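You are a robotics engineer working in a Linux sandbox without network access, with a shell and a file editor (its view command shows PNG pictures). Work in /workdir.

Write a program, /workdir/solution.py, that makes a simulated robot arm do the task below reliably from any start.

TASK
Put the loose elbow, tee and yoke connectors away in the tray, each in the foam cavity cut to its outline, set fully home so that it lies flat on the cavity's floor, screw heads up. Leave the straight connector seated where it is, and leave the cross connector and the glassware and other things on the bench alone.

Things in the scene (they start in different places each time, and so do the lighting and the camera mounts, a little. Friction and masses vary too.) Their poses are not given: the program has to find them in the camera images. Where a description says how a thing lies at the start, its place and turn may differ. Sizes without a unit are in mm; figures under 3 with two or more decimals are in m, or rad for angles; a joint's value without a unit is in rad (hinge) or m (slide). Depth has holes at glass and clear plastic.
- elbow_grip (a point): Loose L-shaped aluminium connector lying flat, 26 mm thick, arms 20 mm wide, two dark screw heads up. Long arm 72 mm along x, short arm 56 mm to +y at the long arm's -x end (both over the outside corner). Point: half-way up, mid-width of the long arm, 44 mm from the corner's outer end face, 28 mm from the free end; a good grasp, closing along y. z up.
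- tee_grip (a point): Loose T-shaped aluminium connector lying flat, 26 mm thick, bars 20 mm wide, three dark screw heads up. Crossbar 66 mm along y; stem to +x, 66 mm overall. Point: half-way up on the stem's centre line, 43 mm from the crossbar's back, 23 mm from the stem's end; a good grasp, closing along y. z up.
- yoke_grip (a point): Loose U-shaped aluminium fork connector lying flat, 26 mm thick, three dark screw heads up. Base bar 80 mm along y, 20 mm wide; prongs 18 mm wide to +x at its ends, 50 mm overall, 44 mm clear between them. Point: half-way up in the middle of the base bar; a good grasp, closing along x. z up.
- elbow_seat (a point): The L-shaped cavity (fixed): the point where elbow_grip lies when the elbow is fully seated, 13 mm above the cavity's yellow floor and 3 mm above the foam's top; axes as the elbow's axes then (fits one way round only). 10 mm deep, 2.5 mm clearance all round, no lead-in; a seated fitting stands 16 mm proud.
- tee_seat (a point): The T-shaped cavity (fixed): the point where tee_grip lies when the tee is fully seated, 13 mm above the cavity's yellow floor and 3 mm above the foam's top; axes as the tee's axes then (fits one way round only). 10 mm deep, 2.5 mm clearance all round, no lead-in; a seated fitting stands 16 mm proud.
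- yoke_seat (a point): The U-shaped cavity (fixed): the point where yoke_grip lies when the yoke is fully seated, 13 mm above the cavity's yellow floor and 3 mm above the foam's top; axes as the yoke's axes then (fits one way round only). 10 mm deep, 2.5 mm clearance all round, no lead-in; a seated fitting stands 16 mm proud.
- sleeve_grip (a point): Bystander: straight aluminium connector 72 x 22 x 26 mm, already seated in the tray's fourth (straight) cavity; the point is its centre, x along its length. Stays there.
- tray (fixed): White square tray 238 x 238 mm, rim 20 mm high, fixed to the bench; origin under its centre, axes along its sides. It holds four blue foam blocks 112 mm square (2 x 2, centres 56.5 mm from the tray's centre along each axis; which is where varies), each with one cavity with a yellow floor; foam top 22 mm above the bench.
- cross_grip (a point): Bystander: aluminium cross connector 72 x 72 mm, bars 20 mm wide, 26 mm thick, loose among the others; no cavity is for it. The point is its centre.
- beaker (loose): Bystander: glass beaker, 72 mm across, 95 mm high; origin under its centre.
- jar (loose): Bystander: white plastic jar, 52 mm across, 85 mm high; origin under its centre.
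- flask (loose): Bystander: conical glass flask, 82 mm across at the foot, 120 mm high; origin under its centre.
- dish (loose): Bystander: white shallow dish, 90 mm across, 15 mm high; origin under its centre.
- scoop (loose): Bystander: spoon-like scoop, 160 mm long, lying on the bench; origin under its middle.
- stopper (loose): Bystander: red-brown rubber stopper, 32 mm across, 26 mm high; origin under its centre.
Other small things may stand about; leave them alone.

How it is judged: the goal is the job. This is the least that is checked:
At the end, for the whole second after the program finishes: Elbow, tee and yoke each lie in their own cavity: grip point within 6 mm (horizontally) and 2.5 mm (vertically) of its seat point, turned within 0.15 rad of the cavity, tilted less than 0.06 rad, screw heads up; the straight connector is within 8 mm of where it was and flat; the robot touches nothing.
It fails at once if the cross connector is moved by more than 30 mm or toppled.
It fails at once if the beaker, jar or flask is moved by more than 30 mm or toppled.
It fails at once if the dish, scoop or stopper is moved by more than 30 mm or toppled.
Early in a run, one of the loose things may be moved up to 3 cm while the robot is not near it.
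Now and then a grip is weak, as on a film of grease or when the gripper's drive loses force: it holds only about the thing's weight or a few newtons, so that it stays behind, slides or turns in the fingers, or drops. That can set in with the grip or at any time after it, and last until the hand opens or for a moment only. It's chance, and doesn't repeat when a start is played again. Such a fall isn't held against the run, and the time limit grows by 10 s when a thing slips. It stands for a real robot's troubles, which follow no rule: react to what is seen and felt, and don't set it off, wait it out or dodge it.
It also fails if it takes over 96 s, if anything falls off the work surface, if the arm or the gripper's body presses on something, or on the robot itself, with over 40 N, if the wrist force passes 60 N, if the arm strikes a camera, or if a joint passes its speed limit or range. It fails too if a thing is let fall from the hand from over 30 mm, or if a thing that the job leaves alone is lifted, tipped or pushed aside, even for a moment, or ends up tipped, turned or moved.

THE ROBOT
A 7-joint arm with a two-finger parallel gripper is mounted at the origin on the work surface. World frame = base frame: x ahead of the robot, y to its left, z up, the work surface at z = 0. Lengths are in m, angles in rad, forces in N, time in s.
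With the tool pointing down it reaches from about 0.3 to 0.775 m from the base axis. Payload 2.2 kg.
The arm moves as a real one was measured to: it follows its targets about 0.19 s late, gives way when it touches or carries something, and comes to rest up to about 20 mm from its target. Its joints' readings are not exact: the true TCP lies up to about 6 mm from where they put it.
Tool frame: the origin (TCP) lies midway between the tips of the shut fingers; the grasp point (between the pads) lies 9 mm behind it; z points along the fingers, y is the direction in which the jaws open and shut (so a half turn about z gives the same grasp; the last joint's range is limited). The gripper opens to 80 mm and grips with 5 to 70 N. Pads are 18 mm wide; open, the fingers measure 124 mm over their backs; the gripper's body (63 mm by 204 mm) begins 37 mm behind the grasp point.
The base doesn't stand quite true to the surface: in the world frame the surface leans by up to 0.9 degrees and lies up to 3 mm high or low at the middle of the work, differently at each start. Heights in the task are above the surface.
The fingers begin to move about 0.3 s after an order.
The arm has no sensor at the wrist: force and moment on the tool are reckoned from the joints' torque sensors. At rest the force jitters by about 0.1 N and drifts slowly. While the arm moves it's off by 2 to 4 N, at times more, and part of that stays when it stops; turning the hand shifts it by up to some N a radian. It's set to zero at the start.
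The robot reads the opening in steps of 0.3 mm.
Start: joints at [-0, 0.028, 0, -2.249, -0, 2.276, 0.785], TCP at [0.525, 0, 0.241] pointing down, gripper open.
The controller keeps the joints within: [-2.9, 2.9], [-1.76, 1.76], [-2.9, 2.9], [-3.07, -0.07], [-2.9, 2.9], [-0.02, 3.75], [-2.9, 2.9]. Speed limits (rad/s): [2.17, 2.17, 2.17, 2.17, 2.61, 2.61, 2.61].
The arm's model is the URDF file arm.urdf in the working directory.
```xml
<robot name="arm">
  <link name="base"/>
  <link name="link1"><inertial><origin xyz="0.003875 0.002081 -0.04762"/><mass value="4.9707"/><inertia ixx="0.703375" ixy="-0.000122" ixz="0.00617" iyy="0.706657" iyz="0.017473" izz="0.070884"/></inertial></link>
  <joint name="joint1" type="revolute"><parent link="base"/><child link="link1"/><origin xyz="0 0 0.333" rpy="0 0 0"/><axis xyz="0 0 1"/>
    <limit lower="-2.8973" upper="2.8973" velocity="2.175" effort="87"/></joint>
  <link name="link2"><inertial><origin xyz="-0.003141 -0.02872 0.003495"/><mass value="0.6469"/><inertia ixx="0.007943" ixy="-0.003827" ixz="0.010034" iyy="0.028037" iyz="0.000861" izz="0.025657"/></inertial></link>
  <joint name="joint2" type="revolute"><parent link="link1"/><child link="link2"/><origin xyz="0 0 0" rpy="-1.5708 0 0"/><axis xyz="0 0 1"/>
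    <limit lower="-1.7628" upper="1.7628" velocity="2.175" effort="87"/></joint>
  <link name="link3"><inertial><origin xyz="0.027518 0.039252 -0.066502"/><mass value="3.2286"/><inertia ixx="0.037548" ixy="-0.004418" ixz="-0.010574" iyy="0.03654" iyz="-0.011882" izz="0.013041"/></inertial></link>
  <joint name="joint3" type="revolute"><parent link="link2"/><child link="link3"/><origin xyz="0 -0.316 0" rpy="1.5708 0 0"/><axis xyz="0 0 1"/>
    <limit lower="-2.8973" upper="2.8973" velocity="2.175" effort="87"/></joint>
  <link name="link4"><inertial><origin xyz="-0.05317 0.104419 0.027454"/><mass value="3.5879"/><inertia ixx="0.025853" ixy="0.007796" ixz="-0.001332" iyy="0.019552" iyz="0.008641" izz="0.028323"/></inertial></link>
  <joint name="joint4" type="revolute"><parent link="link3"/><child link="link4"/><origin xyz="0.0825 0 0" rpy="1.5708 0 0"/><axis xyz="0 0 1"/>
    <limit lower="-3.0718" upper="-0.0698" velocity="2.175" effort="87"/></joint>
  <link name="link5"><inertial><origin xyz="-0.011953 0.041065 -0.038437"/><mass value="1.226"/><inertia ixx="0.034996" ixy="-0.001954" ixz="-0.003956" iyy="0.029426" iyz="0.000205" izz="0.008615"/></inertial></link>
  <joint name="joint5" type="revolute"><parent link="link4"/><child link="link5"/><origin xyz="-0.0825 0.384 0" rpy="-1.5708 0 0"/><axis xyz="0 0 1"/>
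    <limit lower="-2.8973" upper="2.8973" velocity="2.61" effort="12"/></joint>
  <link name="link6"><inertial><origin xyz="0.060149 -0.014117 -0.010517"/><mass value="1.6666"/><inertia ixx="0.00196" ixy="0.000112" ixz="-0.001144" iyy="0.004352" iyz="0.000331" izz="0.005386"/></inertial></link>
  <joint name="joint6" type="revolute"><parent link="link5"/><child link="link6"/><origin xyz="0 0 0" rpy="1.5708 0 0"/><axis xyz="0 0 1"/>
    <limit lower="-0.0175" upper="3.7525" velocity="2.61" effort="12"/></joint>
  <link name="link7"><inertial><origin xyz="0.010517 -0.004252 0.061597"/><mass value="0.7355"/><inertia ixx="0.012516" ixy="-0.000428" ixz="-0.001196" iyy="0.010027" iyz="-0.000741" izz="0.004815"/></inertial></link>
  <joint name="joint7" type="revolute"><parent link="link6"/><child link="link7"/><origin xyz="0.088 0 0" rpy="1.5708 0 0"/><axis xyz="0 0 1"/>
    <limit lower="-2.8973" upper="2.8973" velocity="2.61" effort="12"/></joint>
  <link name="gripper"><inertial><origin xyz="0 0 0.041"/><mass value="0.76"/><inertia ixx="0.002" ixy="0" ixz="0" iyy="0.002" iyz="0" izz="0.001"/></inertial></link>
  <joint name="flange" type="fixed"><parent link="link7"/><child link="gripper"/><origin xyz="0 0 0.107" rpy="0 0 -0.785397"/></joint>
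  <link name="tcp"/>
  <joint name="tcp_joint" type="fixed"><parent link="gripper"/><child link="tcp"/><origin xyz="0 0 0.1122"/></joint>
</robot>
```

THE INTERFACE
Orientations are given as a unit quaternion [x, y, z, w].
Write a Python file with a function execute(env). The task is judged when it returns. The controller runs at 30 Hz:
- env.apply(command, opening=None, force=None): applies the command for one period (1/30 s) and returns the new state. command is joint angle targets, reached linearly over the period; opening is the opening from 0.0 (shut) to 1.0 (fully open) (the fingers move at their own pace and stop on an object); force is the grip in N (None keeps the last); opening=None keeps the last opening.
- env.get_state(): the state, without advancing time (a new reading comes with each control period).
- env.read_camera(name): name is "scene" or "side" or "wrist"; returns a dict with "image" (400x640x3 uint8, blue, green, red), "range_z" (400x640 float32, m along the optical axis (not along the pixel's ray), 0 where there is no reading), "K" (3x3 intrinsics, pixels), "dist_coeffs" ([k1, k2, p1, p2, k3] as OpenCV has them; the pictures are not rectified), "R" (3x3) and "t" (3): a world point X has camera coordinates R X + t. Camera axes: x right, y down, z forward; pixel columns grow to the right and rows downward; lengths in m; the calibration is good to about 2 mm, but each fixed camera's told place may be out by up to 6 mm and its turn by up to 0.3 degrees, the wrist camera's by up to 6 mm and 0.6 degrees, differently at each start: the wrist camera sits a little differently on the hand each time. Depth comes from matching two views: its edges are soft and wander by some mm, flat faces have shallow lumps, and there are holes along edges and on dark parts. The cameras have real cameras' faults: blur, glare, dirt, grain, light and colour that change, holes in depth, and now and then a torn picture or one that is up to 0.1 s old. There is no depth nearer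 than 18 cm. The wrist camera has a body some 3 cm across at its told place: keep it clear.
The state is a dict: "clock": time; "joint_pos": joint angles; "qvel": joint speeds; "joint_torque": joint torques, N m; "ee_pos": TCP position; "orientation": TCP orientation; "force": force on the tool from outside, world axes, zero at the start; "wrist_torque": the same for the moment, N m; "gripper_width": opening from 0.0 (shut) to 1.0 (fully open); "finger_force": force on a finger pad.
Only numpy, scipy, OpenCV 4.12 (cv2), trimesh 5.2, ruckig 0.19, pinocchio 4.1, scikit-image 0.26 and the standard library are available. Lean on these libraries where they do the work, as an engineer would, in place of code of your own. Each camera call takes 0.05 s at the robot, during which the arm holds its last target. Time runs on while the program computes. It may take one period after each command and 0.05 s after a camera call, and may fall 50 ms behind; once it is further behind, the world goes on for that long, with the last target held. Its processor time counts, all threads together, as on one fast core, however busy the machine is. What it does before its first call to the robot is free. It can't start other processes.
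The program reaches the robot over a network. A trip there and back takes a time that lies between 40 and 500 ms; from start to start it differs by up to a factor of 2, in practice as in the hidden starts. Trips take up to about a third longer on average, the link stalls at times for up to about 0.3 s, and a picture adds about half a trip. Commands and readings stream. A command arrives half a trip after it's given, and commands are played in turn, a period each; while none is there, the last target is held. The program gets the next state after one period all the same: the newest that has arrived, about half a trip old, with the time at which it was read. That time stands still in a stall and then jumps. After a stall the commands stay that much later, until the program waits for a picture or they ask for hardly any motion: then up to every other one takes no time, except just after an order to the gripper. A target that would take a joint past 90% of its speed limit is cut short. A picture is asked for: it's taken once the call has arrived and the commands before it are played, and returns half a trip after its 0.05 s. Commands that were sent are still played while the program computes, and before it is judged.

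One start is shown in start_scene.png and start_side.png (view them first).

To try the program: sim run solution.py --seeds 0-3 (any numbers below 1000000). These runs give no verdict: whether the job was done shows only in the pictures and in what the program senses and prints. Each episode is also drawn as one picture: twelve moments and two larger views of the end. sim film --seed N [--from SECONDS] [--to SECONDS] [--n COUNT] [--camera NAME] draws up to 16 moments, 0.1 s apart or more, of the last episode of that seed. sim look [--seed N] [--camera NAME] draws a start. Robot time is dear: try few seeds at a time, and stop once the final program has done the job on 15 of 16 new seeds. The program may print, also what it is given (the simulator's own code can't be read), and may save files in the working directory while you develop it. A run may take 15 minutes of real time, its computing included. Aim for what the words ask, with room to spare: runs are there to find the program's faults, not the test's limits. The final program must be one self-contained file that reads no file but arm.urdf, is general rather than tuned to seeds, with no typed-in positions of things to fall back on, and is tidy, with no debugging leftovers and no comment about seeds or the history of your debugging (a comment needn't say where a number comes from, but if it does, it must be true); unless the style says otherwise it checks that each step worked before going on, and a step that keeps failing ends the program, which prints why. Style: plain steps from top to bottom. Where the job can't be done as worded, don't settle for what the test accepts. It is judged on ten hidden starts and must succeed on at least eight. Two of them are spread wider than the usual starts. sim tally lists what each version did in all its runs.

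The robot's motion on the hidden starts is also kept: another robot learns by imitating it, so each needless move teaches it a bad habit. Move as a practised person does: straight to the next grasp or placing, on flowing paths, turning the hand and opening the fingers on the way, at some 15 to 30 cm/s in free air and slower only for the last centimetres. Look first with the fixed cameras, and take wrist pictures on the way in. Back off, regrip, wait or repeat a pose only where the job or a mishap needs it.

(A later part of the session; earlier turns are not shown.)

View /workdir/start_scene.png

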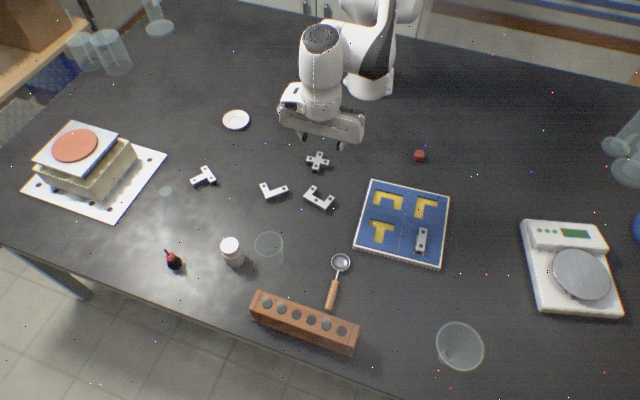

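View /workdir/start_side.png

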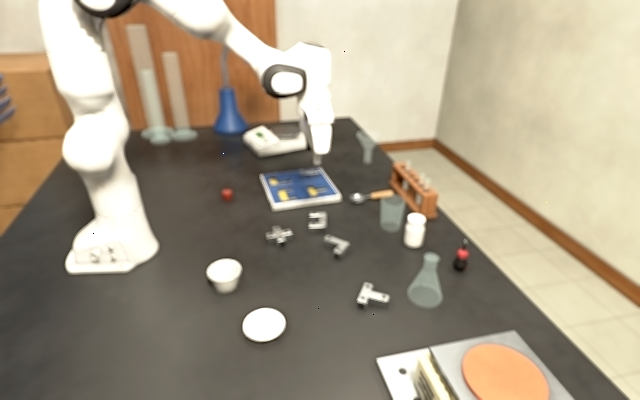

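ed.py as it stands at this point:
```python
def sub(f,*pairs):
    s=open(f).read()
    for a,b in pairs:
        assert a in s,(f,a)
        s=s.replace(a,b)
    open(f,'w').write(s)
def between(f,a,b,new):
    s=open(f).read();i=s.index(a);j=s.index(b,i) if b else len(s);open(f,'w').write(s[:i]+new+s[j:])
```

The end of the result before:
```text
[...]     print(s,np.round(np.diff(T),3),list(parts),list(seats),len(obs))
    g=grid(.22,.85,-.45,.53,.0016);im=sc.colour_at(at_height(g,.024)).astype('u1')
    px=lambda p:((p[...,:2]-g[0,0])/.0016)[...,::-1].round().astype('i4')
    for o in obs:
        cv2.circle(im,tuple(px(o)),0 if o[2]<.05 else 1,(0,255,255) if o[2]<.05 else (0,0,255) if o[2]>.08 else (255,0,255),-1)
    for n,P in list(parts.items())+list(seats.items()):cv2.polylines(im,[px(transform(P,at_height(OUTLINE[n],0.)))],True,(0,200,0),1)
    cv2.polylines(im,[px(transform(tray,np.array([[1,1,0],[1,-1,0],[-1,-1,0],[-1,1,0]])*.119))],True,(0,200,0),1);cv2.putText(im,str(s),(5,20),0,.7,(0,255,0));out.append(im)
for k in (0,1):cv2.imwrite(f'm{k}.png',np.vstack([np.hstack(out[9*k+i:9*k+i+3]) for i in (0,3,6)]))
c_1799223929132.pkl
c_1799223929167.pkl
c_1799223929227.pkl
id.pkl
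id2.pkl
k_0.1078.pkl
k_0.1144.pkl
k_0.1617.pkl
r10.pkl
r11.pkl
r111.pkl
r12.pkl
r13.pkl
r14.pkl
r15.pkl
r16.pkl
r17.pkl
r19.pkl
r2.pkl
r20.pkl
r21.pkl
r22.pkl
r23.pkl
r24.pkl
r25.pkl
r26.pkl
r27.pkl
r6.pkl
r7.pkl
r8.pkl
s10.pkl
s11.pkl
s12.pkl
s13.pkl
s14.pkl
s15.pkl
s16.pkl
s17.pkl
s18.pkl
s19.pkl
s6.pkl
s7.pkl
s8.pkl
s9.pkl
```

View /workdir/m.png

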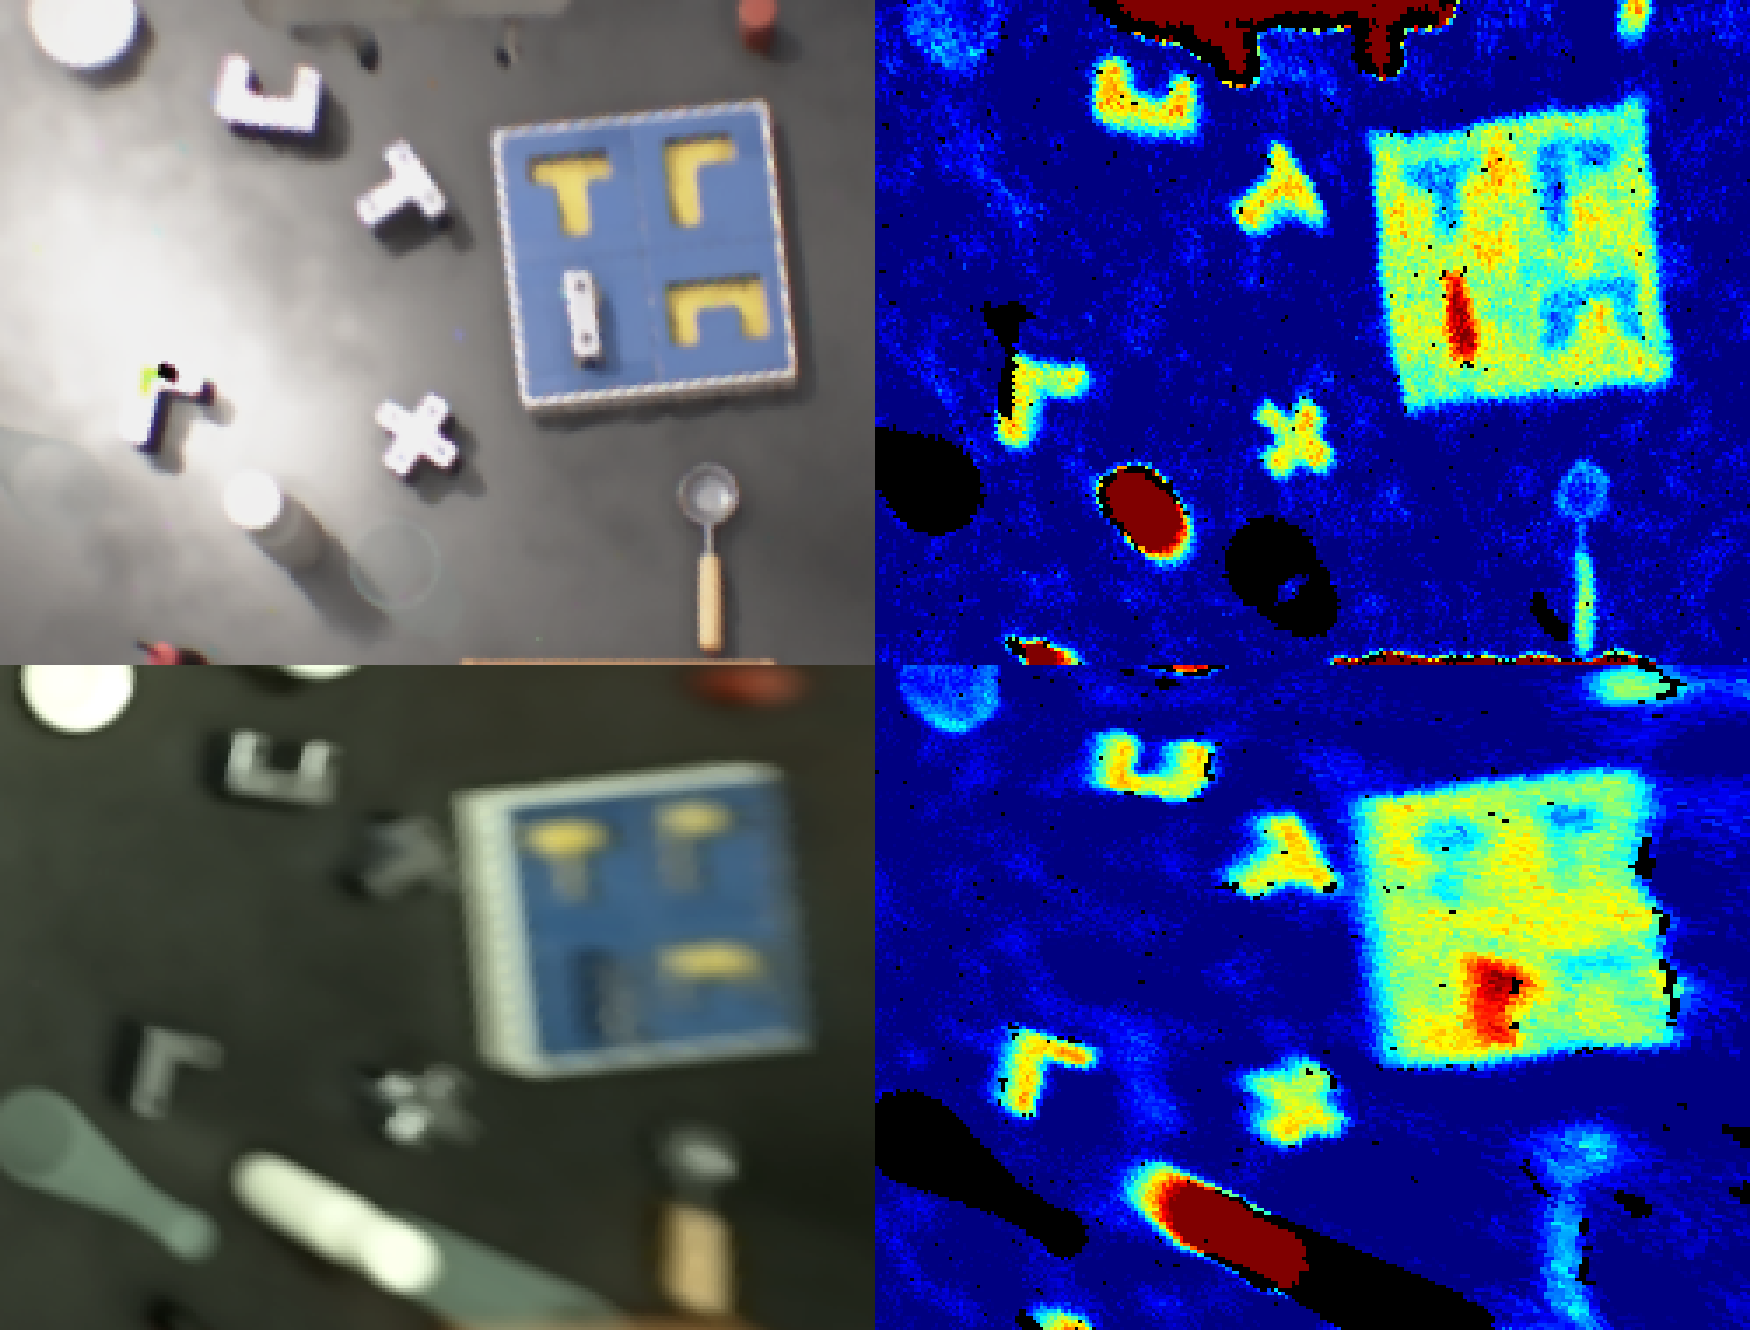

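```bash
cd /workdir && export OMP_NUM_THREADS=1 OPENBLAS_NUM_THREADS=1; cat > t_m.py <<'E'
from lib import *
import pickle,glob
sets=[]
for f in sorted(glob.glob('data/r[0-9]*.pkl')):
    p=pickle.load(open(f,'rb'))['pics'];sets.append((f[5:-4],p[0][1],p[1][1]))
for s in range(6,20):
    D=pickle.load(open(f'data/s{s}.pkl','rb'));sets.append((f's{s}',D['scene'],D['side']))
for f in sorted(glob.glob('data/c_*')):
    p=pickle.load(open(f,'rb'))[1];sets.append((f[-7:-4],p[0][1],p[1][1]))
def matches(scene,side,tray,share,glare,lo,hi):
    evidence, trust = np.zeros((2, *PLAN.shape[:2]), np.float32)
    for view, weight in ((scene, 0.7), (side, 0.3)):
        h=view.hit_at(at_height(PLAN, THICKNESS))[..., 2]
        weight = weight * (h < 55 * MM)
        solid=ramp(h,lo*MM,hi*MM)
        grey = view.colour_at(at_height(PLAN, THICKNESS)).mean(-1)
        bench=cv2.medianBlur(grey.astype(np.uint8), 41).astype('f4');grey-=bench
        contrast = np.maximum(cv2.dilate(grey, np.ones((21, 21), np.uint8)), 20)
        bright=np.where(cv2.blur(solid,(3,3))>-.7,ramp(grey / contrast, 0.1, 0.7),-1)
        c=share*(np.clip((200-bench)/70,0,1) if glare else 1)
        evidence+=weight*((1-c)*solid+c*bright);trust+=weight
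    evidence/=np.maximum(trust,.3)
    evidence[over_tray(tray, at_height(PLAN, 0.0), 6 * MM)] = -0.5
    blobs = cv2.GaussianBlur(np.maximum(evidence + 0.3, 0), (0, 0), 6)
    blobs[np.linalg.norm(PLAN, axis=-1) > 0.82] = 0
    peaks = np.argwhere((blobs == cv2.dilate(blobs, np.ones((11, 11), np.uint8))) & (blobs > 0.15))
    peaks = sorted(map(tuple, peaks), key=lambda peak: -blobs[peak])[:12]
    return [(*PART[name].match(evidence, PLAN, PLAN[peak], 24 * MM), name) for peak in peaks for name in PART]
def greedy(M):
    parts = {}
    for score, T, name in sorted(M, key=lambda m: -m[0]):
        if name not in parts and all(np.linalg.norm((middle_of(name, T) - middle_of(*o))[:2]) > 45 * MM for o in parts.items()):parts[name]=T
    return parts
V=[(.45,0,4,20),(.45,1,4,20),(.3,1,4,20),(.3,1,8,22),(.2,1,8,22),(.3,1,10,24),(0,1,8,22)];R=[]
for s,a,b in sets:
    sc,sd=View(a),View(b);line_up(sc,sd,find_bench([sc,sd]));tray=find_tray(sc)
    truth=find_parts(sc,sd,tray) if s!='r111' else greedy(matches(sc,sd,tray,*V[3]));row=[]
    for v in V:
        M=matches(sc,sd,tray,*v);at=lambda m,n:np.linalg.norm((middle_of(m[2],m[1])-middle_of(n,truth[n]))[:2])<.035
        S=np.array([[max([m[0] for m in M if m[2]==n and at(m,k)]+[0]) for k in truth] for n in truth]);d=np.diag(S)
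        junk=np.array([max([m[0] for m in M if m[2]==n and not any(at(m,k) for k in truth)]+[0]) for n in truth])
        swap=(d[:,None]+d[None]-S-S.T)+9*np.eye(len(d));g=greedy(M)
        row.append((d.min(),(d-junk).min(),junk.max(),swap.min(),sum(not at((0,g[n],n),n) or abs(wrap((yaw_of(g[n])-yaw_of(truth[n]))*(4 if n=='cross' else 1)))>.6*(2 if n=='cross' else 1) for n in truth)))
    R.append(row);print(s,len(truth),*['%.2f/%.2f/%.2f/%.2f%s'%(*r[:4],'!' if r[4] else ' ') for r in row])
R=np.array(R);print(R.min(0).round(2),R.max(0).round(2),R.mean(0).round(2))
E
python t_m.py
```

```text
r10 4 0.52/0.13/0.43/0.16  0.51/0.07/0.49/0.16  0.50/0.06/0.49/0.14  0.55/0.07/0.55/0.21  0.55/0.08/0.55/0.21  0.55/0.07/0.56/0.22  0.55/0.07/0.55/0.20 
r11 4 0.56/0.13/0.43/0.23  0.52/0.09/0.43/0.19  0.53/0.08/0.44/0.18  0.61/0.17/0.44/0.23  0.61/0.16/0.45/0.21  0.63/0.19/0.46/0.24  0.62/0.14/0.47/0.21 
r111 4 0.37/-0.05/0.42/0.07! 0.49/0.07/0.43/0.08  0.48/0.08/0.43/0.07  0.55/0.16/0.45/0.13  0.55/0.13/0.46/0.12  0.56/0.13/0.45/0.16  0.55/0.09/0.47/0.11 
r12 4 0.53/0.10/0.43/0.18  0.53/0.10/0.43/0.18  0.52/0.10/0.42/0.16  0.56/0.13/0.43/0.20  0.55/0.11/0.44/0.19  0.56/0.11/0.45/0.20  0.55/0.09/0.46/0.18 
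r13 4 0.50/0.08/0.43/0.13  0.50/0.09/0.43/0.12  0.46/0.05/0.44/0.09  0.54/0.14/0.45/0.15  0.52/0.12/0.45/0.14  0.57/0.17/0.45/0.16  0.49/0.03/0.48/0.11 
r14 4 0.54/0.15/0.42/0.19  0.54/0.15/0.42/0.19  0.52/0.13/0.43/0.17  0.57/0.18/0.43/0.20  0.56/0.17/0.44/0.19  0.56/0.17/0.42/0.19  0.55/0.16/0.47/0.16 
r15 4 0.57/0.14/0.43/0.19  0.57/0.14/0.43/0.19  0.55/0.13/0.43/0.16  0.59/0.17/0.44/0.19  0.59/0.16/0.44/0.20  0.59/0.17/0.43/0.21  0.59/0.15/0.46/0.19 
r16 4 0.58/0.20/0.41/0.18  0.58/0.20/0.40/0.18  0.56/0.19/0.40/0.17  0.59/0.20/0.40/0.21  0.58/0.17/0.41/0.21  0.57/0.16/0.42/0.22  0.57/0.12/0.45/0.20 
r17 4 0.54/0.12/0.44/0.16  0.54/0.13/0.43/0.16  0.51/0.12/0.41/0.13  0.57/0.23/0.39/0.17  0.57/0.23/0.41/0.16  0.59/0.26/0.40/0.18  0.56/0.18/0.44/0.14 
r19 4 0.57/0.19/0.41/0.17  0.57/0.18/0.41/0.17  0.56/0.16/0.42/0.17  0.63/0.21/0.42/0.22  0.63/0.20/0.43/0.21  0.63/0.22/0.41/0.23  0.62/0.16/0.46/0.20 
r2 4 0.52/0.12/0.41/0.17  0.57/0.16/0.42/0.19  0.54/0.13/0.44/0.15  0.62/0.20/0.44/0.22  0.61/0.18/0.45/0.21  0.63/0.21/0.44/0.23  0.59/0.11/0.48/0.18 
r20 4 0.45/0.06/0.42/0.05  0.51/0.12/0.42/0.09  0.51/0.12/0.43/0.07  0.56/0.18/0.43/0.11  0.56/0.17/0.44/0.11  0.57/0.18/0.43/0.13  0.56/0.15/0.47/0.09 
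r21 4 0.49/0.07/0.46/0.18  0.49/0.07/0.46/0.18  0.49/0.09/0.44/0.15  0.55/0.19/0.41/0.21  0.56/0.18/0.40/0.21  0.55/0.20/0.38/0.21  0.58/0.13/0.46/0.18 
r22 4 0.55/0.12/0.43/0.16  0.55/0.13/0.42/0.16  0.52/0.13/0.41/0.14  0.59/0.16/0.43/0.15  0.58/0.15/0.43/0.14  0.59/0.16/0.44/0.15  0.56/0.08/0.48/0.12 
r23 4 0.53/0.10/0.43/0.15  0.53/0.10/0.43/0.15  0.50/0.09/0.42/0.14  0.56/0.16/0.40/0.19  0.55/0.14/0.41/0.18  0.58/0.17/0.41/0.21  0.53/0.07/0.46/0.17 
r24 4 0.51/0.12/0.40/0.13  0.51/0.12/0.40/0.13  0.48/0.08/0.41/0.12  0.54/0.13/0.42/0.14  0.53/0.11/0.43/0.12  0.55/0.13/0.43/0.14  0.50/0.07/0.47/0.09 
r25 4 0.56/0.17/0.42/0.14  0.56/0.17/0.42/0.14  0.53/0.16/0.42/0.13  0.59/0.20/0.43/0.15  0.58/0.16/0.44/0.14  0.60/0.17/0.45/0.16  0.57/0.15/0.48/0.13 
r26 4 0.59/0.16/0.43/0.19  0.59/0.17/0.42/0.19  0.56/0.14/0.43/0.17  0.61/0.18/0.43/0.22  0.60/0.17/0.43/0.20  0.62/0.20/0.42/0.22  0.59/0.14/0.45/0.18 
r27 4 0.57/0.17/0.40/0.19  0.54/0.14/0.40/0.15  0.53/0.14/0.39/0.15  0.59/0.17/0.42/0.21  0.59/0.17/0.42/0.22  0.58/0.16/0.43/0.21  0.59/0.17/0.44/0.21 
r6 4 0.55/0.13/0.43/0.16  0.55/0.13/0.43/0.16  0.53/0.12/0.44/0.14  0.55/0.17/0.44/0.18  0.55/0.16/0.45/0.17  0.55/0.17/0.43/0.19  0.55/0.13/0.48/0.16 
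r7 4 0.55/0.18/0.44/0.21  0.55/0.18/0.44/0.21  0.52/0.16/0.44/0.18  0.58/0.20/0.45/0.20  0.57/0.19/0.45/0.18  0.59/0.19/0.44/0.21  0.56/0.17/0.47/0.16 
r8 4 0.51/0.09/0.42/0.08  0.54/0.13/0.44/0.09  0.53/0.11/0.45/0.10  0.60/0.16/0.47/0.14  0.60/0.16/0.47/0.15  0.61/0.15/0.47/0.17  0.60/0.13/0.49/0.16 
s6 4 0.54/0.12/0.43/0.15  0.54/0.12/0.43/0.15  0.51/0.11/0.44/0.12  0.57/0.17/0.44/0.17  0.56/0.16/0.45/0.15  0.57/0.16/0.44/0.18  0.56/0.09/0.48/0.15 
s7 4 0.54/0.16/0.44/0.20  0.54/0.16/0.44/0.20  0.51/0.15/0.44/0.18  0.58/0.21/0.45/0.19  0.57/0.20/0.45/0.18  0.59/0.18/0.45/0.19  0.56/0.16/0.46/0.15 
s8 4 0.41/0.05/0.43/0.06  0.51/0.15/0.44/0.08  0.51/0.13/0.45/0.08  0.60/0.17/0.45/0.13  0.60/0.16/0.46/0.13  0.59/0.18/0.45/0.13  0.60/0.14/0.48/0.14 
s9 4 0.49/0.09/0.41/0.19  0.50/0.10/0.41/0.19  0.47/0.09/0.41/0.16  0.55/0.14/0.44/0.21  0.53/0.12/0.44/0.20  0.57/0.14/0.46/0.23  0.52/0.11/0.48/0.18 
s10 4 0.51/0.11/0.44/0.12  0.51/0.11/0.44/0.12  0.51/0.08/0.46/0.14  0.55/0.13/0.46/0.17  0.56/0.12/0.47/0.18  0.56/0.14/0.46/0.18  0.58/0.09/0.49/0.18 
s11 4 0.56/0.14/0.43/0.22  0.51/0.09/0.43/0.20  0.52/0.08/0.43/0.19  0.58/0.15/0.44/0.24  0.59/0.14/0.46/0.24  0.59/0.16/0.45/0.24  0.60/0.12/0.48/0.23 
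s12 4 0.48/0.05/0.43/0.12  0.48/0.05/0.43/0.12  0.46/0.05/0.43/0.09  0.52/0.07/0.48/0.15  0.52/0.06/0.48/0.14  0.53/0.05/0.49/0.16  0.52/0.03/0.50/0.11 
s13 4 0.48/0.08/0.46/0.10  0.48/0.08/0.46/0.10  0.44/0.04/0.46/0.06  0.53/0.13/0.47/0.14  0.51/0.11/0.48/0.12  0.57/0.14/0.47/0.16  0.47/0.04/0.48/0.09 
s14 4 0.55/0.11/0.45/0.18  0.55/0.11/0.44/0.18  0.54/0.11/0.44/0.15  0.58/0.17/0.43/0.18  0.58/0.18/0.44/0.17  0.56/0.17/0.43/0.18  0.58/0.11/0.48/0.15 
s15 4 0.57/0.16/0.42/0.19  0.57/0.16/0.42/0.19  0.55/0.12/0.42/0.17  0.60/0.17/0.43/0.21  0.59/0.16/0.44/0.21  0.60/0.18/0.43/0.22  0.59/0.14/0.47/0.21 
s16 4 0.58/0.21/0.40/0.21  0.58/0.21/0.40/0.21  0.56/0.19/0.40/0.19  0.60/0.21/0.40/0.23  0.60/0.21/0.42/0.22  0.59/0.18/0.42/0.23  0.61/0.17/0.47/0.22 
s17 4 0.55/0.15/0.43/0.18  0.55/0.16/0.42/0.18  0.52/0.15/0.40/0.15  0.59/0.23/0.38/0.20  0.58/0.22/0.40/0.20  0.60/0.26/0.38/0.21  0.57/0.16/0.45/0.18 
s18 4 0.56/0.18/0.41/0.16  0.56/0.18/0.41/0.16  0.55/0.17/0.42/0.16  0.60/0.22/0.44/0.21  0.60/0.21/0.45/0.20  0.62/0.19/0.44/0.22  0.60/0.14/0.48/0.18 
s19 4 0.53/0.12/0.42/0.17  0.53/0.12/0.43/0.17  0.51/0.15/0.43/0.13  0.58/0.19/0.43/0.17  0.58/0.18/0.43/0.15  0.59/0.18/0.43/0.16  0.59/0.14/0.45/0.12 
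132 4 0.55/0.18/0.38/0.16  0.55/0.13/0.44/0.16  0.53/0.12/0.44/0.13  0.59/0.17/0.45/0.19  0.58/0.17/0.45/0.18  0.61/0.19/0.46/0.21  0.57/0.15/0.46/0.16 
167 4 0.57/0.12/0.46/0.20  0.57/0.13/0.46/0.20  0.55/0.13/0.44/0.17  0.60/0.21/0.45/0.20  0.61/0.19/0.46/0.19  0.59/0.21/0.45/0.20  0.61/0.14/0.50/0.19 
227 4 0.53/0.14/0.40/0.18  0.58/0.17/0.43/0.19  0.55/0.15/0.43/0.18  0.62/0.20/0.44/0.21  0.61/0.18/0.44/0.21  0.63/0.20/0.43/0.21  0.60/0.13/0.48/0.20 
[[ 0.37 -0.05  0.38  0.05  0.  ]
 [ 0.48  0.05  0.4   0.08  0.  ]
 [ 0.44  0.04  0.39  0.06  0.  ]
 [ 0.52  0.07  0.38  0.11  0.  ]
 [ 0.51  0.06  0.4   0.11  0.  ]
 [ 0.53  0.05  0.38  0.13  0.  ]
 [ 0.47  0.03  0.44  0.09  0.  ]] [[0.59 0.21 0.46 0.23 1.  ]
 [0.59 0.21 0.49 0.21 0.  ]
 [0.56 0.19 0.49 0.19 0.  ]
 [0.63 0.23 0.55 0.24 0.  ]
 [0.63 0.23 0.55 0.24 0.  ]
 [0.63 0.26 0.56 0.24 0.  ]
 [0.62 0.18 0.55 0.23 0.  ]] [[0.53 0.12 0.42 0.16 0.03]
 [0.54 0.13 0.43 0.16 0.  ]
 [0.52 0.12 0.43 0.14 0.  ]
 [0.58 0.17 0.44 0.19 0.  ]
 [0.57 0.16 0.44 0.18 0.  ]
 [0.59 0.17 0.44 0.19 0.  ]
 [0.57 0.12 0.47 0.16 0.  ]]
```

```bash
cd /workdir && export OMP_NUM_THREADS=1 OPENBLAS_NUM_THREADS=1; python - <<'E'
from ed import *
sub('t_m.py',("def matches(scene,side,tray,share,glare,lo,hi):","def matches(scene,side,tray,share,glare,lo,hi,k=0,pc=20,ins=3):"),
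("    return [(*PART[name].match(evidence, PLAN, PLAN[peak], 24 * MM), name) for peak in peaks for name in PART]",
"""    out=[]
    for peak in peaks:
      for name in PART:
        s,T=PART[name].match(evidence, PLAN, PLAN[peak], 24 * MM)
        g=grid_about((0,0),.048,.003);p=transform(T,at_height(g[PART[name].distance(g)<-ins*MM],0.))
        e=ndimage.map_coordinates(evidence,((p[:,:2]-PLAN[0,0])/Shape.CELL).T,order=1,cval=-1)
        out.append((s+k*np.percentile(e,pc),T,name))
    return out"""),
("V=[(.45,0,4,20),(.45,1,4,20),(.3,1,4,20),(.3,1,8,22),(.2,1,8,22),(.3,1,10,24),(0,1,8,22)]","V=[(.3,1,8,22,0),(.3,1,8,22,.3,10),(.3,1,8,22,.3,20),(.3,1,8,22,.3,20,5),(.3,1,8,22,.3,10,5),(.3,1,9,23,.2,10,5)]"),
("truth=find_parts(sc,sd,tray) if s!='r111' else greedy(matches(sc,sd,tray,*V[3]))","truth=greedy(matches(sc,sd,tray,*V[0]))"))
E
python t_m.py
```

```text
r10 4 0.55/0.07/0.55/0.21  0.72/0.08/0.72/0.60  0.76/0.04/0.80/0.38  0.81/0.03/0.85/0.31  0.78/0.05/0.81/0.55  0.70/0.06/0.72/0.46 
r11 4 0.61/0.17/0.44/0.23  0.79/0.23/0.64/0.74  0.83/0.21/0.69/0.36  0.87/0.21/0.70/0.27  0.84/0.20/0.69/0.53  0.77/0.19/0.61/0.45 
r111 4 0.55/0.16/0.45/0.13  0.75/0.19/0.56/0.37  0.79/0.11/0.68/0.27  0.81/0.13/0.68/0.21  0.80/0.12/0.68/0.28  0.70/0.12/0.58/0.25 
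r12 4 0.56/0.13/0.43/0.20  0.67/0.12/0.56/0.53  0.72/0.09/0.64/0.42  0.81/0.15/0.66/0.35  0.77/0.13/0.64/0.48  0.68/0.11/0.57/0.39 
r13 4 0.54/0.14/0.45/0.15  0.77/0.12/0.64/0.54  0.81/0.15/0.66/0.30  0.82/0.16/0.67/0.20  0.81/0.17/0.65/0.33  0.73/0.16/0.57/0.28 
r14 4 0.57/0.18/0.43/0.20  0.74/0.13/0.61/0.64  0.77/0.14/0.63/0.36  0.80/0.16/0.63/0.27  0.77/0.15/0.63/0.54  0.69/0.15/0.55/0.43 
r15 4 0.59/0.17/0.44/0.19  0.74/0.32/0.50/0.65  0.79/0.23/0.61/0.35  0.81/0.25/0.61/0.26  0.77/0.27/0.57/0.42  0.70/0.25/0.52/0.37 
r16 4 0.59/0.20/0.40/0.21  0.72/0.12/0.69/0.64  0.77/0.09/0.70/0.39  0.81/0.13/0.70/0.32  0.79/0.11/0.70/0.49  0.70/0.11/0.61/0.41 
r17 4 0.57/0.23/0.39/0.17  0.77/0.41/0.36/0.72  0.81/0.40/0.42/0.34  0.85/0.42/0.50/0.26  0.84/0.46/0.38/0.46  0.75/0.39/0.37/0.39 
r19 4 0.63/0.21/0.42/0.22  0.84/0.19/0.65/0.66  0.88/0.20/0.67/0.37  0.90/0.23/0.68/0.30  0.88/0.21/0.67/0.52  0.79/0.22/0.58/0.46 
r2 4 0.62/0.20/0.44/0.22  0.87/0.22/0.66/0.61  0.89/0.20/0.69/0.34  0.90/0.21/0.69/0.25  0.89/0.20/0.69/0.42  0.80/0.20/0.60/0.38 
r20 4 0.56/0.18/0.43/0.11  0.70/0.21/0.51/0.46  0.77/0.15/0.66/0.26  0.81/0.17/0.68/0.16  0.77/0.17/0.65/0.27  0.70/0.16/0.59/0.29 
r21 4 0.55/0.19/0.41/0.21  0.70/0.39/0.35/0.67  0.73/0.24/0.54/0.36  0.74/0.22/0.61/0.29  0.73/0.33/0.48/0.45  0.66/0.33/0.43/0.39 
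r22 4 0.59/0.16/0.43/0.15  0.74/0.22/0.56/0.61  0.80/0.16/0.66/0.27  0.83/0.11/0.72/0.17  0.82/0.11/0.71/0.61  0.73/0.13/0.62/0.48 
r23 4 0.56/0.16/0.40/0.19  0.79/0.19/0.60/0.49  0.80/0.15/0.65/0.35  0.85/0.16/0.69/0.26  0.84/0.18/0.66/0.45  0.75/0.18/0.58/0.39 
r24 4 0.54/0.13/0.42/0.14  0.72/0.23/0.57/0.38  0.76/0.17/0.59/0.21  0.79/0.19/0.60/0.19  0.78/0.19/0.59/0.30  0.69/0.16/0.53/0.25 
r25 4 0.59/0.20/0.43/0.15  0.73/0.21/0.52/0.59  0.77/0.18/0.59/0.19  0.77/0.18/0.59/0.15  0.73/0.19/0.55/0.36  0.69/0.20/0.49/0.31 
r26 4 0.61/0.18/0.43/0.22  0.78/0.17/0.69/0.69  0.85/0.19/0.69/0.43  0.87/0.21/0.69/0.33  0.82/0.19/0.69/0.67  0.75/0.19/0.60/0.54 
r27 4 0.59/0.17/0.42/0.21  0.72/0.13/0.64/0.65  0.81/0.16/0.65/0.38  0.83/0.17/0.66/0.27  0.79/0.16/0.65/0.49  0.72/0.15/0.58/0.43 
r6 4 0.55/0.17/0.44/0.18  0.74/0.16/0.62/0.57  0.76/0.16/0.64/0.30  0.80/0.14/0.66/0.25  0.76/0.17/0.63/0.39  0.68/0.18/0.55/0.37 
r7 4 0.58/0.20/0.45/0.20  0.73/0.16/0.62/0.68  0.80/0.16/0.65/0.36  0.83/0.17/0.67/0.31  0.81/0.17/0.65/0.45  0.72/0.18/0.56/0.37 
r8 4 0.60/0.16/0.47/0.14  0.78/0.28/0.52/0.54  0.83/0.19/0.65/0.28  0.87/0.22/0.68/0.20  0.85/0.27/0.62/0.42  0.76/0.25/0.55/0.35 
s6 4 0.57/0.17/0.44/0.17  0.76/0.15/0.64/0.53  0.78/0.09/0.69/0.30  0.81/0.11/0.70/0.23  0.79/0.12/0.69/0.30  0.71/0.12/0.60/0.25 
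s7 4 0.58/0.21/0.45/0.19  0.74/0.16/0.62/0.67  0.80/0.16/0.64/0.33  0.83/0.18/0.67/0.25  0.82/0.18/0.64/0.64  0.74/0.18/0.56/0.48 
s8 4 0.60/0.17/0.45/0.13  0.75/0.20/0.58/0.44! 0.81/0.17/0.67/0.23  0.85/0.17/0.69/0.18  0.83/0.17/0.67/0.41  0.73/0.17/0.59/0.32 
s9 4 0.55/0.14/0.44/0.21  0.76/0.16/0.61/0.56  0.79/0.11/0.70/0.36  0.82/0.08/0.74/0.30  0.78/0.08/0.70/0.40  0.72/0.10/0.61/0.36 
s10 4 0.55/0.13/0.46/0.17  0.70/0.07/0.67/0.51  0.75/0.10/0.69/0.31  0.78/0.13/0.70/0.25  0.77/0.11/0.68/0.35  0.69/0.10/0.61/0.31 
s11 4 0.58/0.15/0.44/0.24  0.76/0.11/0.65/0.78  0.80/0.14/0.66/0.43  0.83/0.17/0.66/0.33  0.81/0.16/0.65/0.62  0.73/0.16/0.59/0.52 
s12 4 0.52/0.07/0.48/0.15  0.72/0.16/0.55/0.40  0.74/0.09/0.67/0.30  0.78/0.08/0.72/0.24  0.76/0.10/0.66/0.29  0.68/0.05/0.63/0.26 
s13 4 0.53/0.13/0.47/0.14  0.76/0.19/0.60/0.57  0.80/0.20/0.61/0.25  0.81/0.19/0.63/0.20  0.80/0.22/0.61/0.35  0.73/0.21/0.54/0.30 
s14 4 0.58/0.17/0.43/0.18  0.74/0.23/0.51/0.64  0.78/0.20/0.59/0.32  0.78/0.19/0.61/0.23  0.75/0.17/0.60/0.48  0.67/0.16/0.53/0.38 
s15 4 0.60/0.17/0.43/0.21  0.79/0.27/0.53/0.67  0.83/0.20/0.63/0.45  0.86/0.26/0.63/0.36  0.83/0.25/0.60/0.47  0.75/0.23/0.53/0.49 
s16 4 0.60/0.21/0.40/0.23  0.77/0.17/0.60/0.72  0.81/0.14/0.67/0.43  0.85/0.17/0.68/0.33  0.81/0.14/0.67/0.63  0.72/0.14/0.58/0.50 
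s17 4 0.59/0.23/0.38/0.20  0.80/0.45/0.35/0.72  0.83/0.42/0.42/0.35  0.87/0.39/0.50/0.24  0.85/0.45/0.40/0.46  0.77/0.40/0.39/0.45 
s18 4 0.60/0.22/0.44/0.21  0.81/0.25/0.56/0.75  0.84/0.15/0.69/0.38  0.87/0.17/0.70/0.27  0.85/0.18/0.67/0.49  0.77/0.17/0.60/0.42 
s19 4 0.58/0.19/0.43/0.17  0.79/0.21/0.58/0.48  0.83/0.15/0.68/0.29  0.86/0.17/0.69/0.24  0.83/0.16/0.69/0.34  0.76/0.16/0.60/0.30 
132 4 0.59/0.17/0.45/0.19  0.79/0.24/0.60/0.69  0.85/0.24/0.62/0.38  0.87/0.26/0.63/0.32  0.85/0.24/0.61/0.55  0.77/0.24/0.54/0.46 
167 4 0.60/0.21/0.45/0.20  0.76/0.11/0.68/0.63  0.79/0.14/0.68/0.36  0.85/0.19/0.68/0.28  0.84/0.16/0.68/0.47  0.75/0.17/0.59/0.40 
227 4 0.62/0.20/0.44/0.21  0.85/0.21/0.65/0.67  0.89/0.20/0.70/0.37  0.91/0.22/0.70/0.29  0.91/0.21/0.70/0.50  0.81/0.20/0.61/0.49 
[[0.52 0.07 0.38 0.11 0.  ]
 [0.67 0.07 0.35 0.37 0.  ]
 [0.72 0.04 0.42 0.19 0.  ]
 [0.74 0.03 0.5  0.15 0.  ]
 [0.73 0.05 0.38 0.27 0.  ]
 [0.66 0.05 0.37 0.25 0.  ]] [[0.63 0.23 0.55 0.24 0.  ]
 [0.87 0.45 0.72 0.78 2.  ]
 [0.89 0.42 0.8  0.45 0.  ]
 [0.91 0.42 0.85 0.36 0.  ]
 [0.91 0.46 0.81 0.67 0.  ]
 [0.81 0.4  0.72 0.54 0.  ]] [[0.58 0.17 0.44 0.19 0.  ]
 [0.76 0.2  0.58 0.6  0.05]
 [0.8  0.17 0.64 0.34 0.  ]
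 [0.83 0.18 0.67 0.26 0.  ]
 [0.81 0.19 0.64 0.45 0.  ]
 [0.73 0.18 0.57 0.39 0.  ]]
```

```bash
cd /workdir && export OMP_NUM_THREADS=1 OPENBLAS_NUM_THREADS=1; python - <<'E'
from ed import *
sub('t_m.py',("k=0,pc=20,ins=3):","k=0,pc=20,ins=3,kb=0,pb=25,cap=0):"),
("        solid=ramp(h,lo*MM,hi*MM)\n","        solid=ramp(h,lo*MM,hi*MM)\n        if cap:solid=np.minimum(solid,ramp(-h,-42*MM,-32*MM))\n"),
("        out.append((s+k*np.percentile(e,pc),T,name))","""        g=grid_about((0,0),.06,.003);d=PART[name].distance(g);p=transform(T,at_height(g[(d>5*MM)&(d<11*MM)],0.))
        b=ndimage.map_coordinates(evidence,((p[:,:2]-PLAN[0,0])/Shape.CELL).T,order=1,cval=1)
        out.append((s+k*np.percentile(e,pc)+kb*np.percentile(-b,pb),T,name))"""),
("V=[(.3,1,8,22,0),(.3,1,8,22,.3,10),(.3,1,8,22,.3,20),(.3,1,8,22,.3,20,5),(.3,1,8,22,.3,10,5),(.3,1,9,23,.2,10,5)]","V=[(.3,1,8,22,0),(.3,1,8,22,.2,10,5,.2,20),(.3,1,8,22,.2,10,5,.2,10),(.3,1,8,22,.2,10,5,0,10,1),(.3,1,8,22,.2,10,5,.2,10,1)]"),
("for r in row])","for r in row],[(m[2],middle_of(m[2],m[1])[:2].round(2)) for m in sorted(M,key=lambda m:-m[0]) if not any(at(m,k) for k in truth)][:1])"))
E
python t_m.py
```

```text
r10 4 0.55/0.07/0.55/0.21  0.83/0.19/0.73/0.53  0.79/0.25/0.57/0.56  0.70/0.19/0.51/0.43  0.79/0.38/0.42/0.56  [('yoke', array([ 0.26, -0.18]))]
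r11 4 0.61/0.17/0.44/0.23  0.91/0.37/0.54/0.45  0.84/0.41/0.46/0.52  0.77/0.25/0.56/0.43  0.84/0.37/0.47/0.52  [('elbow', array([ 0.25, -0.19]))]
r111 4 0.55/0.16/0.45/0.13  0.80/0.35/0.52/0.28  0.70/0.38/0.44/0.36  0.71/0.25/0.47/0.23  0.70/0.34/0.38/0.36  [('elbow', array([ 0.25, -0.19]))]
r12 4 0.56/0.13/0.43/0.20  0.81/0.32/0.49/0.41  0.77/0.36/0.44/0.44  0.70/0.25/0.45/0.38  0.77/0.43/0.35/0.44  [('cross', array([0.31, 0.23]))]
r13 4 0.54/0.14/0.45/0.15  0.76/0.32/0.49/0.30  0.72/0.37/0.44/0.33  0.72/0.19/0.53/0.27  0.71/0.29/0.46/0.33  [('yoke', array([ 0.25, -0.18]))]
r14 4 0.57/0.18/0.43/0.20  0.82/0.42/0.50/0.45  0.80/0.41/0.47/0.48  0.71/0.33/0.38/0.43  0.80/0.48/0.35/0.48  [('cross', array([ 0.76, -0.15]))]
r15 4 0.59/0.17/0.44/0.19  0.82/0.35/0.52/0.39  0.76/0.40/0.48/0.53  0.71/0.31/0.45/0.35  0.76/0.41/0.35/0.53  [('elbow', array([0.8 , 0.16]))]
r16 4 0.59/0.20/0.40/0.21  0.88/0.39/0.48/0.44  0.85/0.45/0.40/0.48  0.72/0.22/0.50/0.40  0.85/0.47/0.39/0.48  [('elbow', array([ 0.26, -0.19]))]
r17 4 0.57/0.23/0.39/0.17  0.87/0.50/0.47/0.43  0.82/0.51/0.38/0.53  0.75/0.43/0.38/0.38  0.82/0.51/0.34/0.53  [('cross', array([0.29, 0.27]))]
r19 4 0.63/0.21/0.42/0.22  0.92/0.51/0.44/0.49  0.88/0.50/0.40/0.53  0.80/0.38/0.44/0.43  0.88/0.57/0.32/0.53  [('elbow', array([ 0.26, -0.19]))]
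r2 4 0.62/0.20/0.44/0.22  0.92/0.48/0.47/0.41  0.89/0.48/0.44/0.54  0.80/0.24/0.56/0.36  0.89/0.45/0.44/0.54  [('elbow', array([ 0.25, -0.18]))]
r20 4 0.56/0.18/0.43/0.11  0.83/0.45/0.47/0.27  0.76/0.43/0.38/0.38  0.70/0.28/0.42/0.22  0.76/0.43/0.38/0.38  [('cross', array([0.29, 0.28]))]
r21 4 0.55/0.19/0.41/0.21  0.80/0.43/0.40/0.44  0.77/0.41/0.39/0.51  0.67/0.30/0.42/0.37  0.77/0.41/0.39/0.51  [('yoke', array([0.79, 0.14]))]
r22 4 0.59/0.16/0.43/0.15  0.81/0.36/0.45/0.48  0.74/0.33/0.41/0.53  0.74/0.31/0.43/0.48  0.74/0.42/0.36/0.53  [('tee', array([0.25, 0.26]))]
r23 4 0.56/0.16/0.40/0.19  0.85/0.45/0.47/0.41  0.80/0.42/0.37/0.52  0.75/0.29/0.46/0.36  0.80/0.44/0.35/0.52  [('elbow', array([0.79, 0.15]))]
r24 4 0.54/0.13/0.42/0.14  0.79/0.39/0.43/0.33  0.73/0.34/0.39/0.38  0.70/0.28/0.42/0.25  0.73/0.39/0.34/0.38  [('elbow', array([ 0.26, -0.19]))]
r25 4 0.59/0.20/0.43/0.15  0.75/0.42/0.51/0.31  0.67/0.39/0.41/0.38  0.69/0.26/0.42/0.29  0.67/0.35/0.34/0.38  [('tee', array([0.31, 0.29]))]
r26 4 0.61/0.18/0.43/0.22  0.88/0.37/0.51/0.56  0.80/0.41/0.40/0.64  0.75/0.37/0.43/0.52  0.80/0.44/0.36/0.64  [('cross', array([0.26, 0.27]))]
r27 4 0.59/0.17/0.42/0.21  0.85/0.39/0.46/0.44  0.82/0.41/0.42/0.53  0.73/0.39/0.35/0.40  0.82/0.49/0.34/0.53  [('cross', array([0.29, 0.23]))]
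r6 4 0.55/0.17/0.44/0.18  0.80/0.35/0.52/0.31  0.75/0.37/0.46/0.47  0.69/0.31/0.42/0.32  0.75/0.43/0.33/0.47  [('yoke', array([ 0.26, -0.18]))]
r7 4 0.58/0.20/0.45/0.20  0.85/0.43/0.51/0.41  0.82/0.44/0.44/0.47  0.74/0.29/0.47/0.36  0.82/0.45/0.36/0.47  [('elbow', array([ 0.25, -0.19]))]
r8 4 0.60/0.16/0.47/0.14  0.91/0.35/0.59/0.38  0.86/0.41/0.48/0.45  0.77/0.32/0.46/0.33  0.86/0.54/0.32/0.45  [('elbow', array([ 0.26, -0.19]))]
s6 4 0.57/0.17/0.44/0.17  0.83/0.39/0.52/0.29  0.80/0.40/0.44/0.38  0.72/0.38/0.34/0.26  0.80/0.48/0.38/0.38  [('tee', array([ 0.75, -0.13]))]
s7 4 0.58/0.21/0.45/0.19  0.84/0.44/0.46/0.50  0.80/0.45/0.42/0.59  0.74/0.32/0.42/0.49  0.80/0.50/0.34/0.59  [('tee', array([ 0.76, -0.15]))]
s8 4 0.60/0.17/0.45/0.13  0.90/0.39/0.54/0.39  0.87/0.41/0.47/0.44  0.75/0.31/0.45/0.31  0.87/0.55/0.33/0.44  [('tee', array([ 0.79, -0.18]))]
s9 4 0.55/0.14/0.44/0.21  0.79/0.33/0.51/0.42  0.70/0.34/0.42/0.47  0.71/0.11/0.61/0.34  0.70/0.21/0.54/0.47  [('elbow', array([ 0.25, -0.18]))]
s10 4 0.55/0.13/0.46/0.17  0.80/0.31/0.53/0.34  0.69/0.30/0.46/0.38  0.70/0.23/0.49/0.29  0.69/0.37/0.37/0.38  [('yoke', array([ 0.26, -0.17]))]
s11 4 0.58/0.15/0.44/0.24  0.86/0.36/0.52/0.57  0.81/0.39/0.44/0.72  0.74/0.24/0.54/0.50  0.81/0.37/0.43/0.72  [('yoke', array([ 0.25, -0.19]))]
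s12 4 0.52/0.07/0.48/0.15  0.77/0.24/0.54/0.29  0.73/0.28/0.45/0.38  0.68/0.18/0.50/0.25  0.73/0.39/0.38/0.38  [('cross', array([0.31, 0.23]))]
s13 4 0.53/0.13/0.47/0.14  0.78/0.29/0.60/0.32  0.74/0.34/0.52/0.41  0.71/0.23/0.48/0.28  0.74/0.35/0.40/0.41  [('yoke', array([ 0.25, -0.18]))]
s14 4 0.58/0.17/0.43/0.18  0.80/0.42/0.46/0.42  0.77/0.45/0.39/0.50  0.69/0.27/0.42/0.38  0.77/0.44/0.34/0.50  [('yoke', array([ 0.25, -0.18]))]
s15 4 0.60/0.17/0.43/0.21  0.88/0.50/0.43/0.41  0.86/0.50/0.40/0.44  0.75/0.36/0.44/0.39  0.86/0.53/0.34/0.44  [('cross', array([ 0.81, -0.13]))]
s16 4 0.60/0.21/0.40/0.23  0.88/0.49/0.43/0.55  0.77/0.40/0.37/0.63  0.74/0.26/0.49/0.49  0.77/0.40/0.37/0.63  [('yoke', array([ 0.26, -0.18]))]
s17 4 0.59/0.23/0.38/0.20  0.89/0.51/0.46/0.44  0.85/0.53/0.35/0.58  0.76/0.39/0.41/0.37  0.85/0.53/0.37/0.58  [('elbow', array([ 0.25, -0.18]))]
s18 4 0.60/0.22/0.44/0.21  0.91/0.46/0.51/0.43  0.86/0.48/0.44/0.62  0.77/0.24/0.53/0.40  0.86/0.41/0.45/0.62  [('yoke', array([ 0.25, -0.18]))]
s19 4 0.58/0.19/0.43/0.17  0.87/0.48/0.43/0.29  0.84/0.45/0.39/0.37  0.76/0.31/0.44/0.28  0.84/0.52/0.35/0.37  [('cross', array([ 0.74, -0.14]))]
132 4 0.59/0.17/0.45/0.19  0.88/0.32/0.57/0.48  0.84/0.43/0.43/0.61  0.77/0.30/0.47/0.43  0.84/0.47/0.39/0.61  [('elbow', array([ 0.26, -0.19]))]
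167 4 0.60/0.21/0.45/0.20  0.88/0.43/0.54/0.41  0.86/0.48/0.46/0.57  0.76/0.26/0.50/0.38  0.86/0.45/0.42/0.57  [('yoke', array([ 0.26, -0.18]))]
227 4 0.62/0.20/0.44/0.21  0.93/0.47/0.47/0.49  0.90/0.47/0.44/0.69  0.81/0.27/0.55/0.40  0.90/0.50/0.44/0.69  [('elbow', array([ 0.25, -0.18]))]
[[0.52 0.07 0.38 0.11 0.  ]
 [0.75 0.19 0.4  0.27 0.  ]
 [0.67 0.25 0.35 0.33 0.  ]
 [0.67 0.11 0.34 0.22 0.  ]
 [0.67 0.21 0.32 0.33 0.  ]] [[0.63 0.23 0.55 0.24 0.  ]
 [0.93 0.51 0.73 0.57 0.  ]
 [0.9  0.53 0.57 0.72 0.  ]
 [0.81 0.43 0.61 0.52 0.  ]
 [0.9  0.57 0.54 0.72 0.  ]] [[0.58 0.17 0.44 0.19 0.  ]
 [0.85 0.4  0.5  0.41 0.  ]
 [0.8  0.41 0.43 0.5  0.  ]
 [0.73 0.29 0.46 0.36 0.  ]
 [0.8  0.44 0.38 0.5  0.  ]]
```

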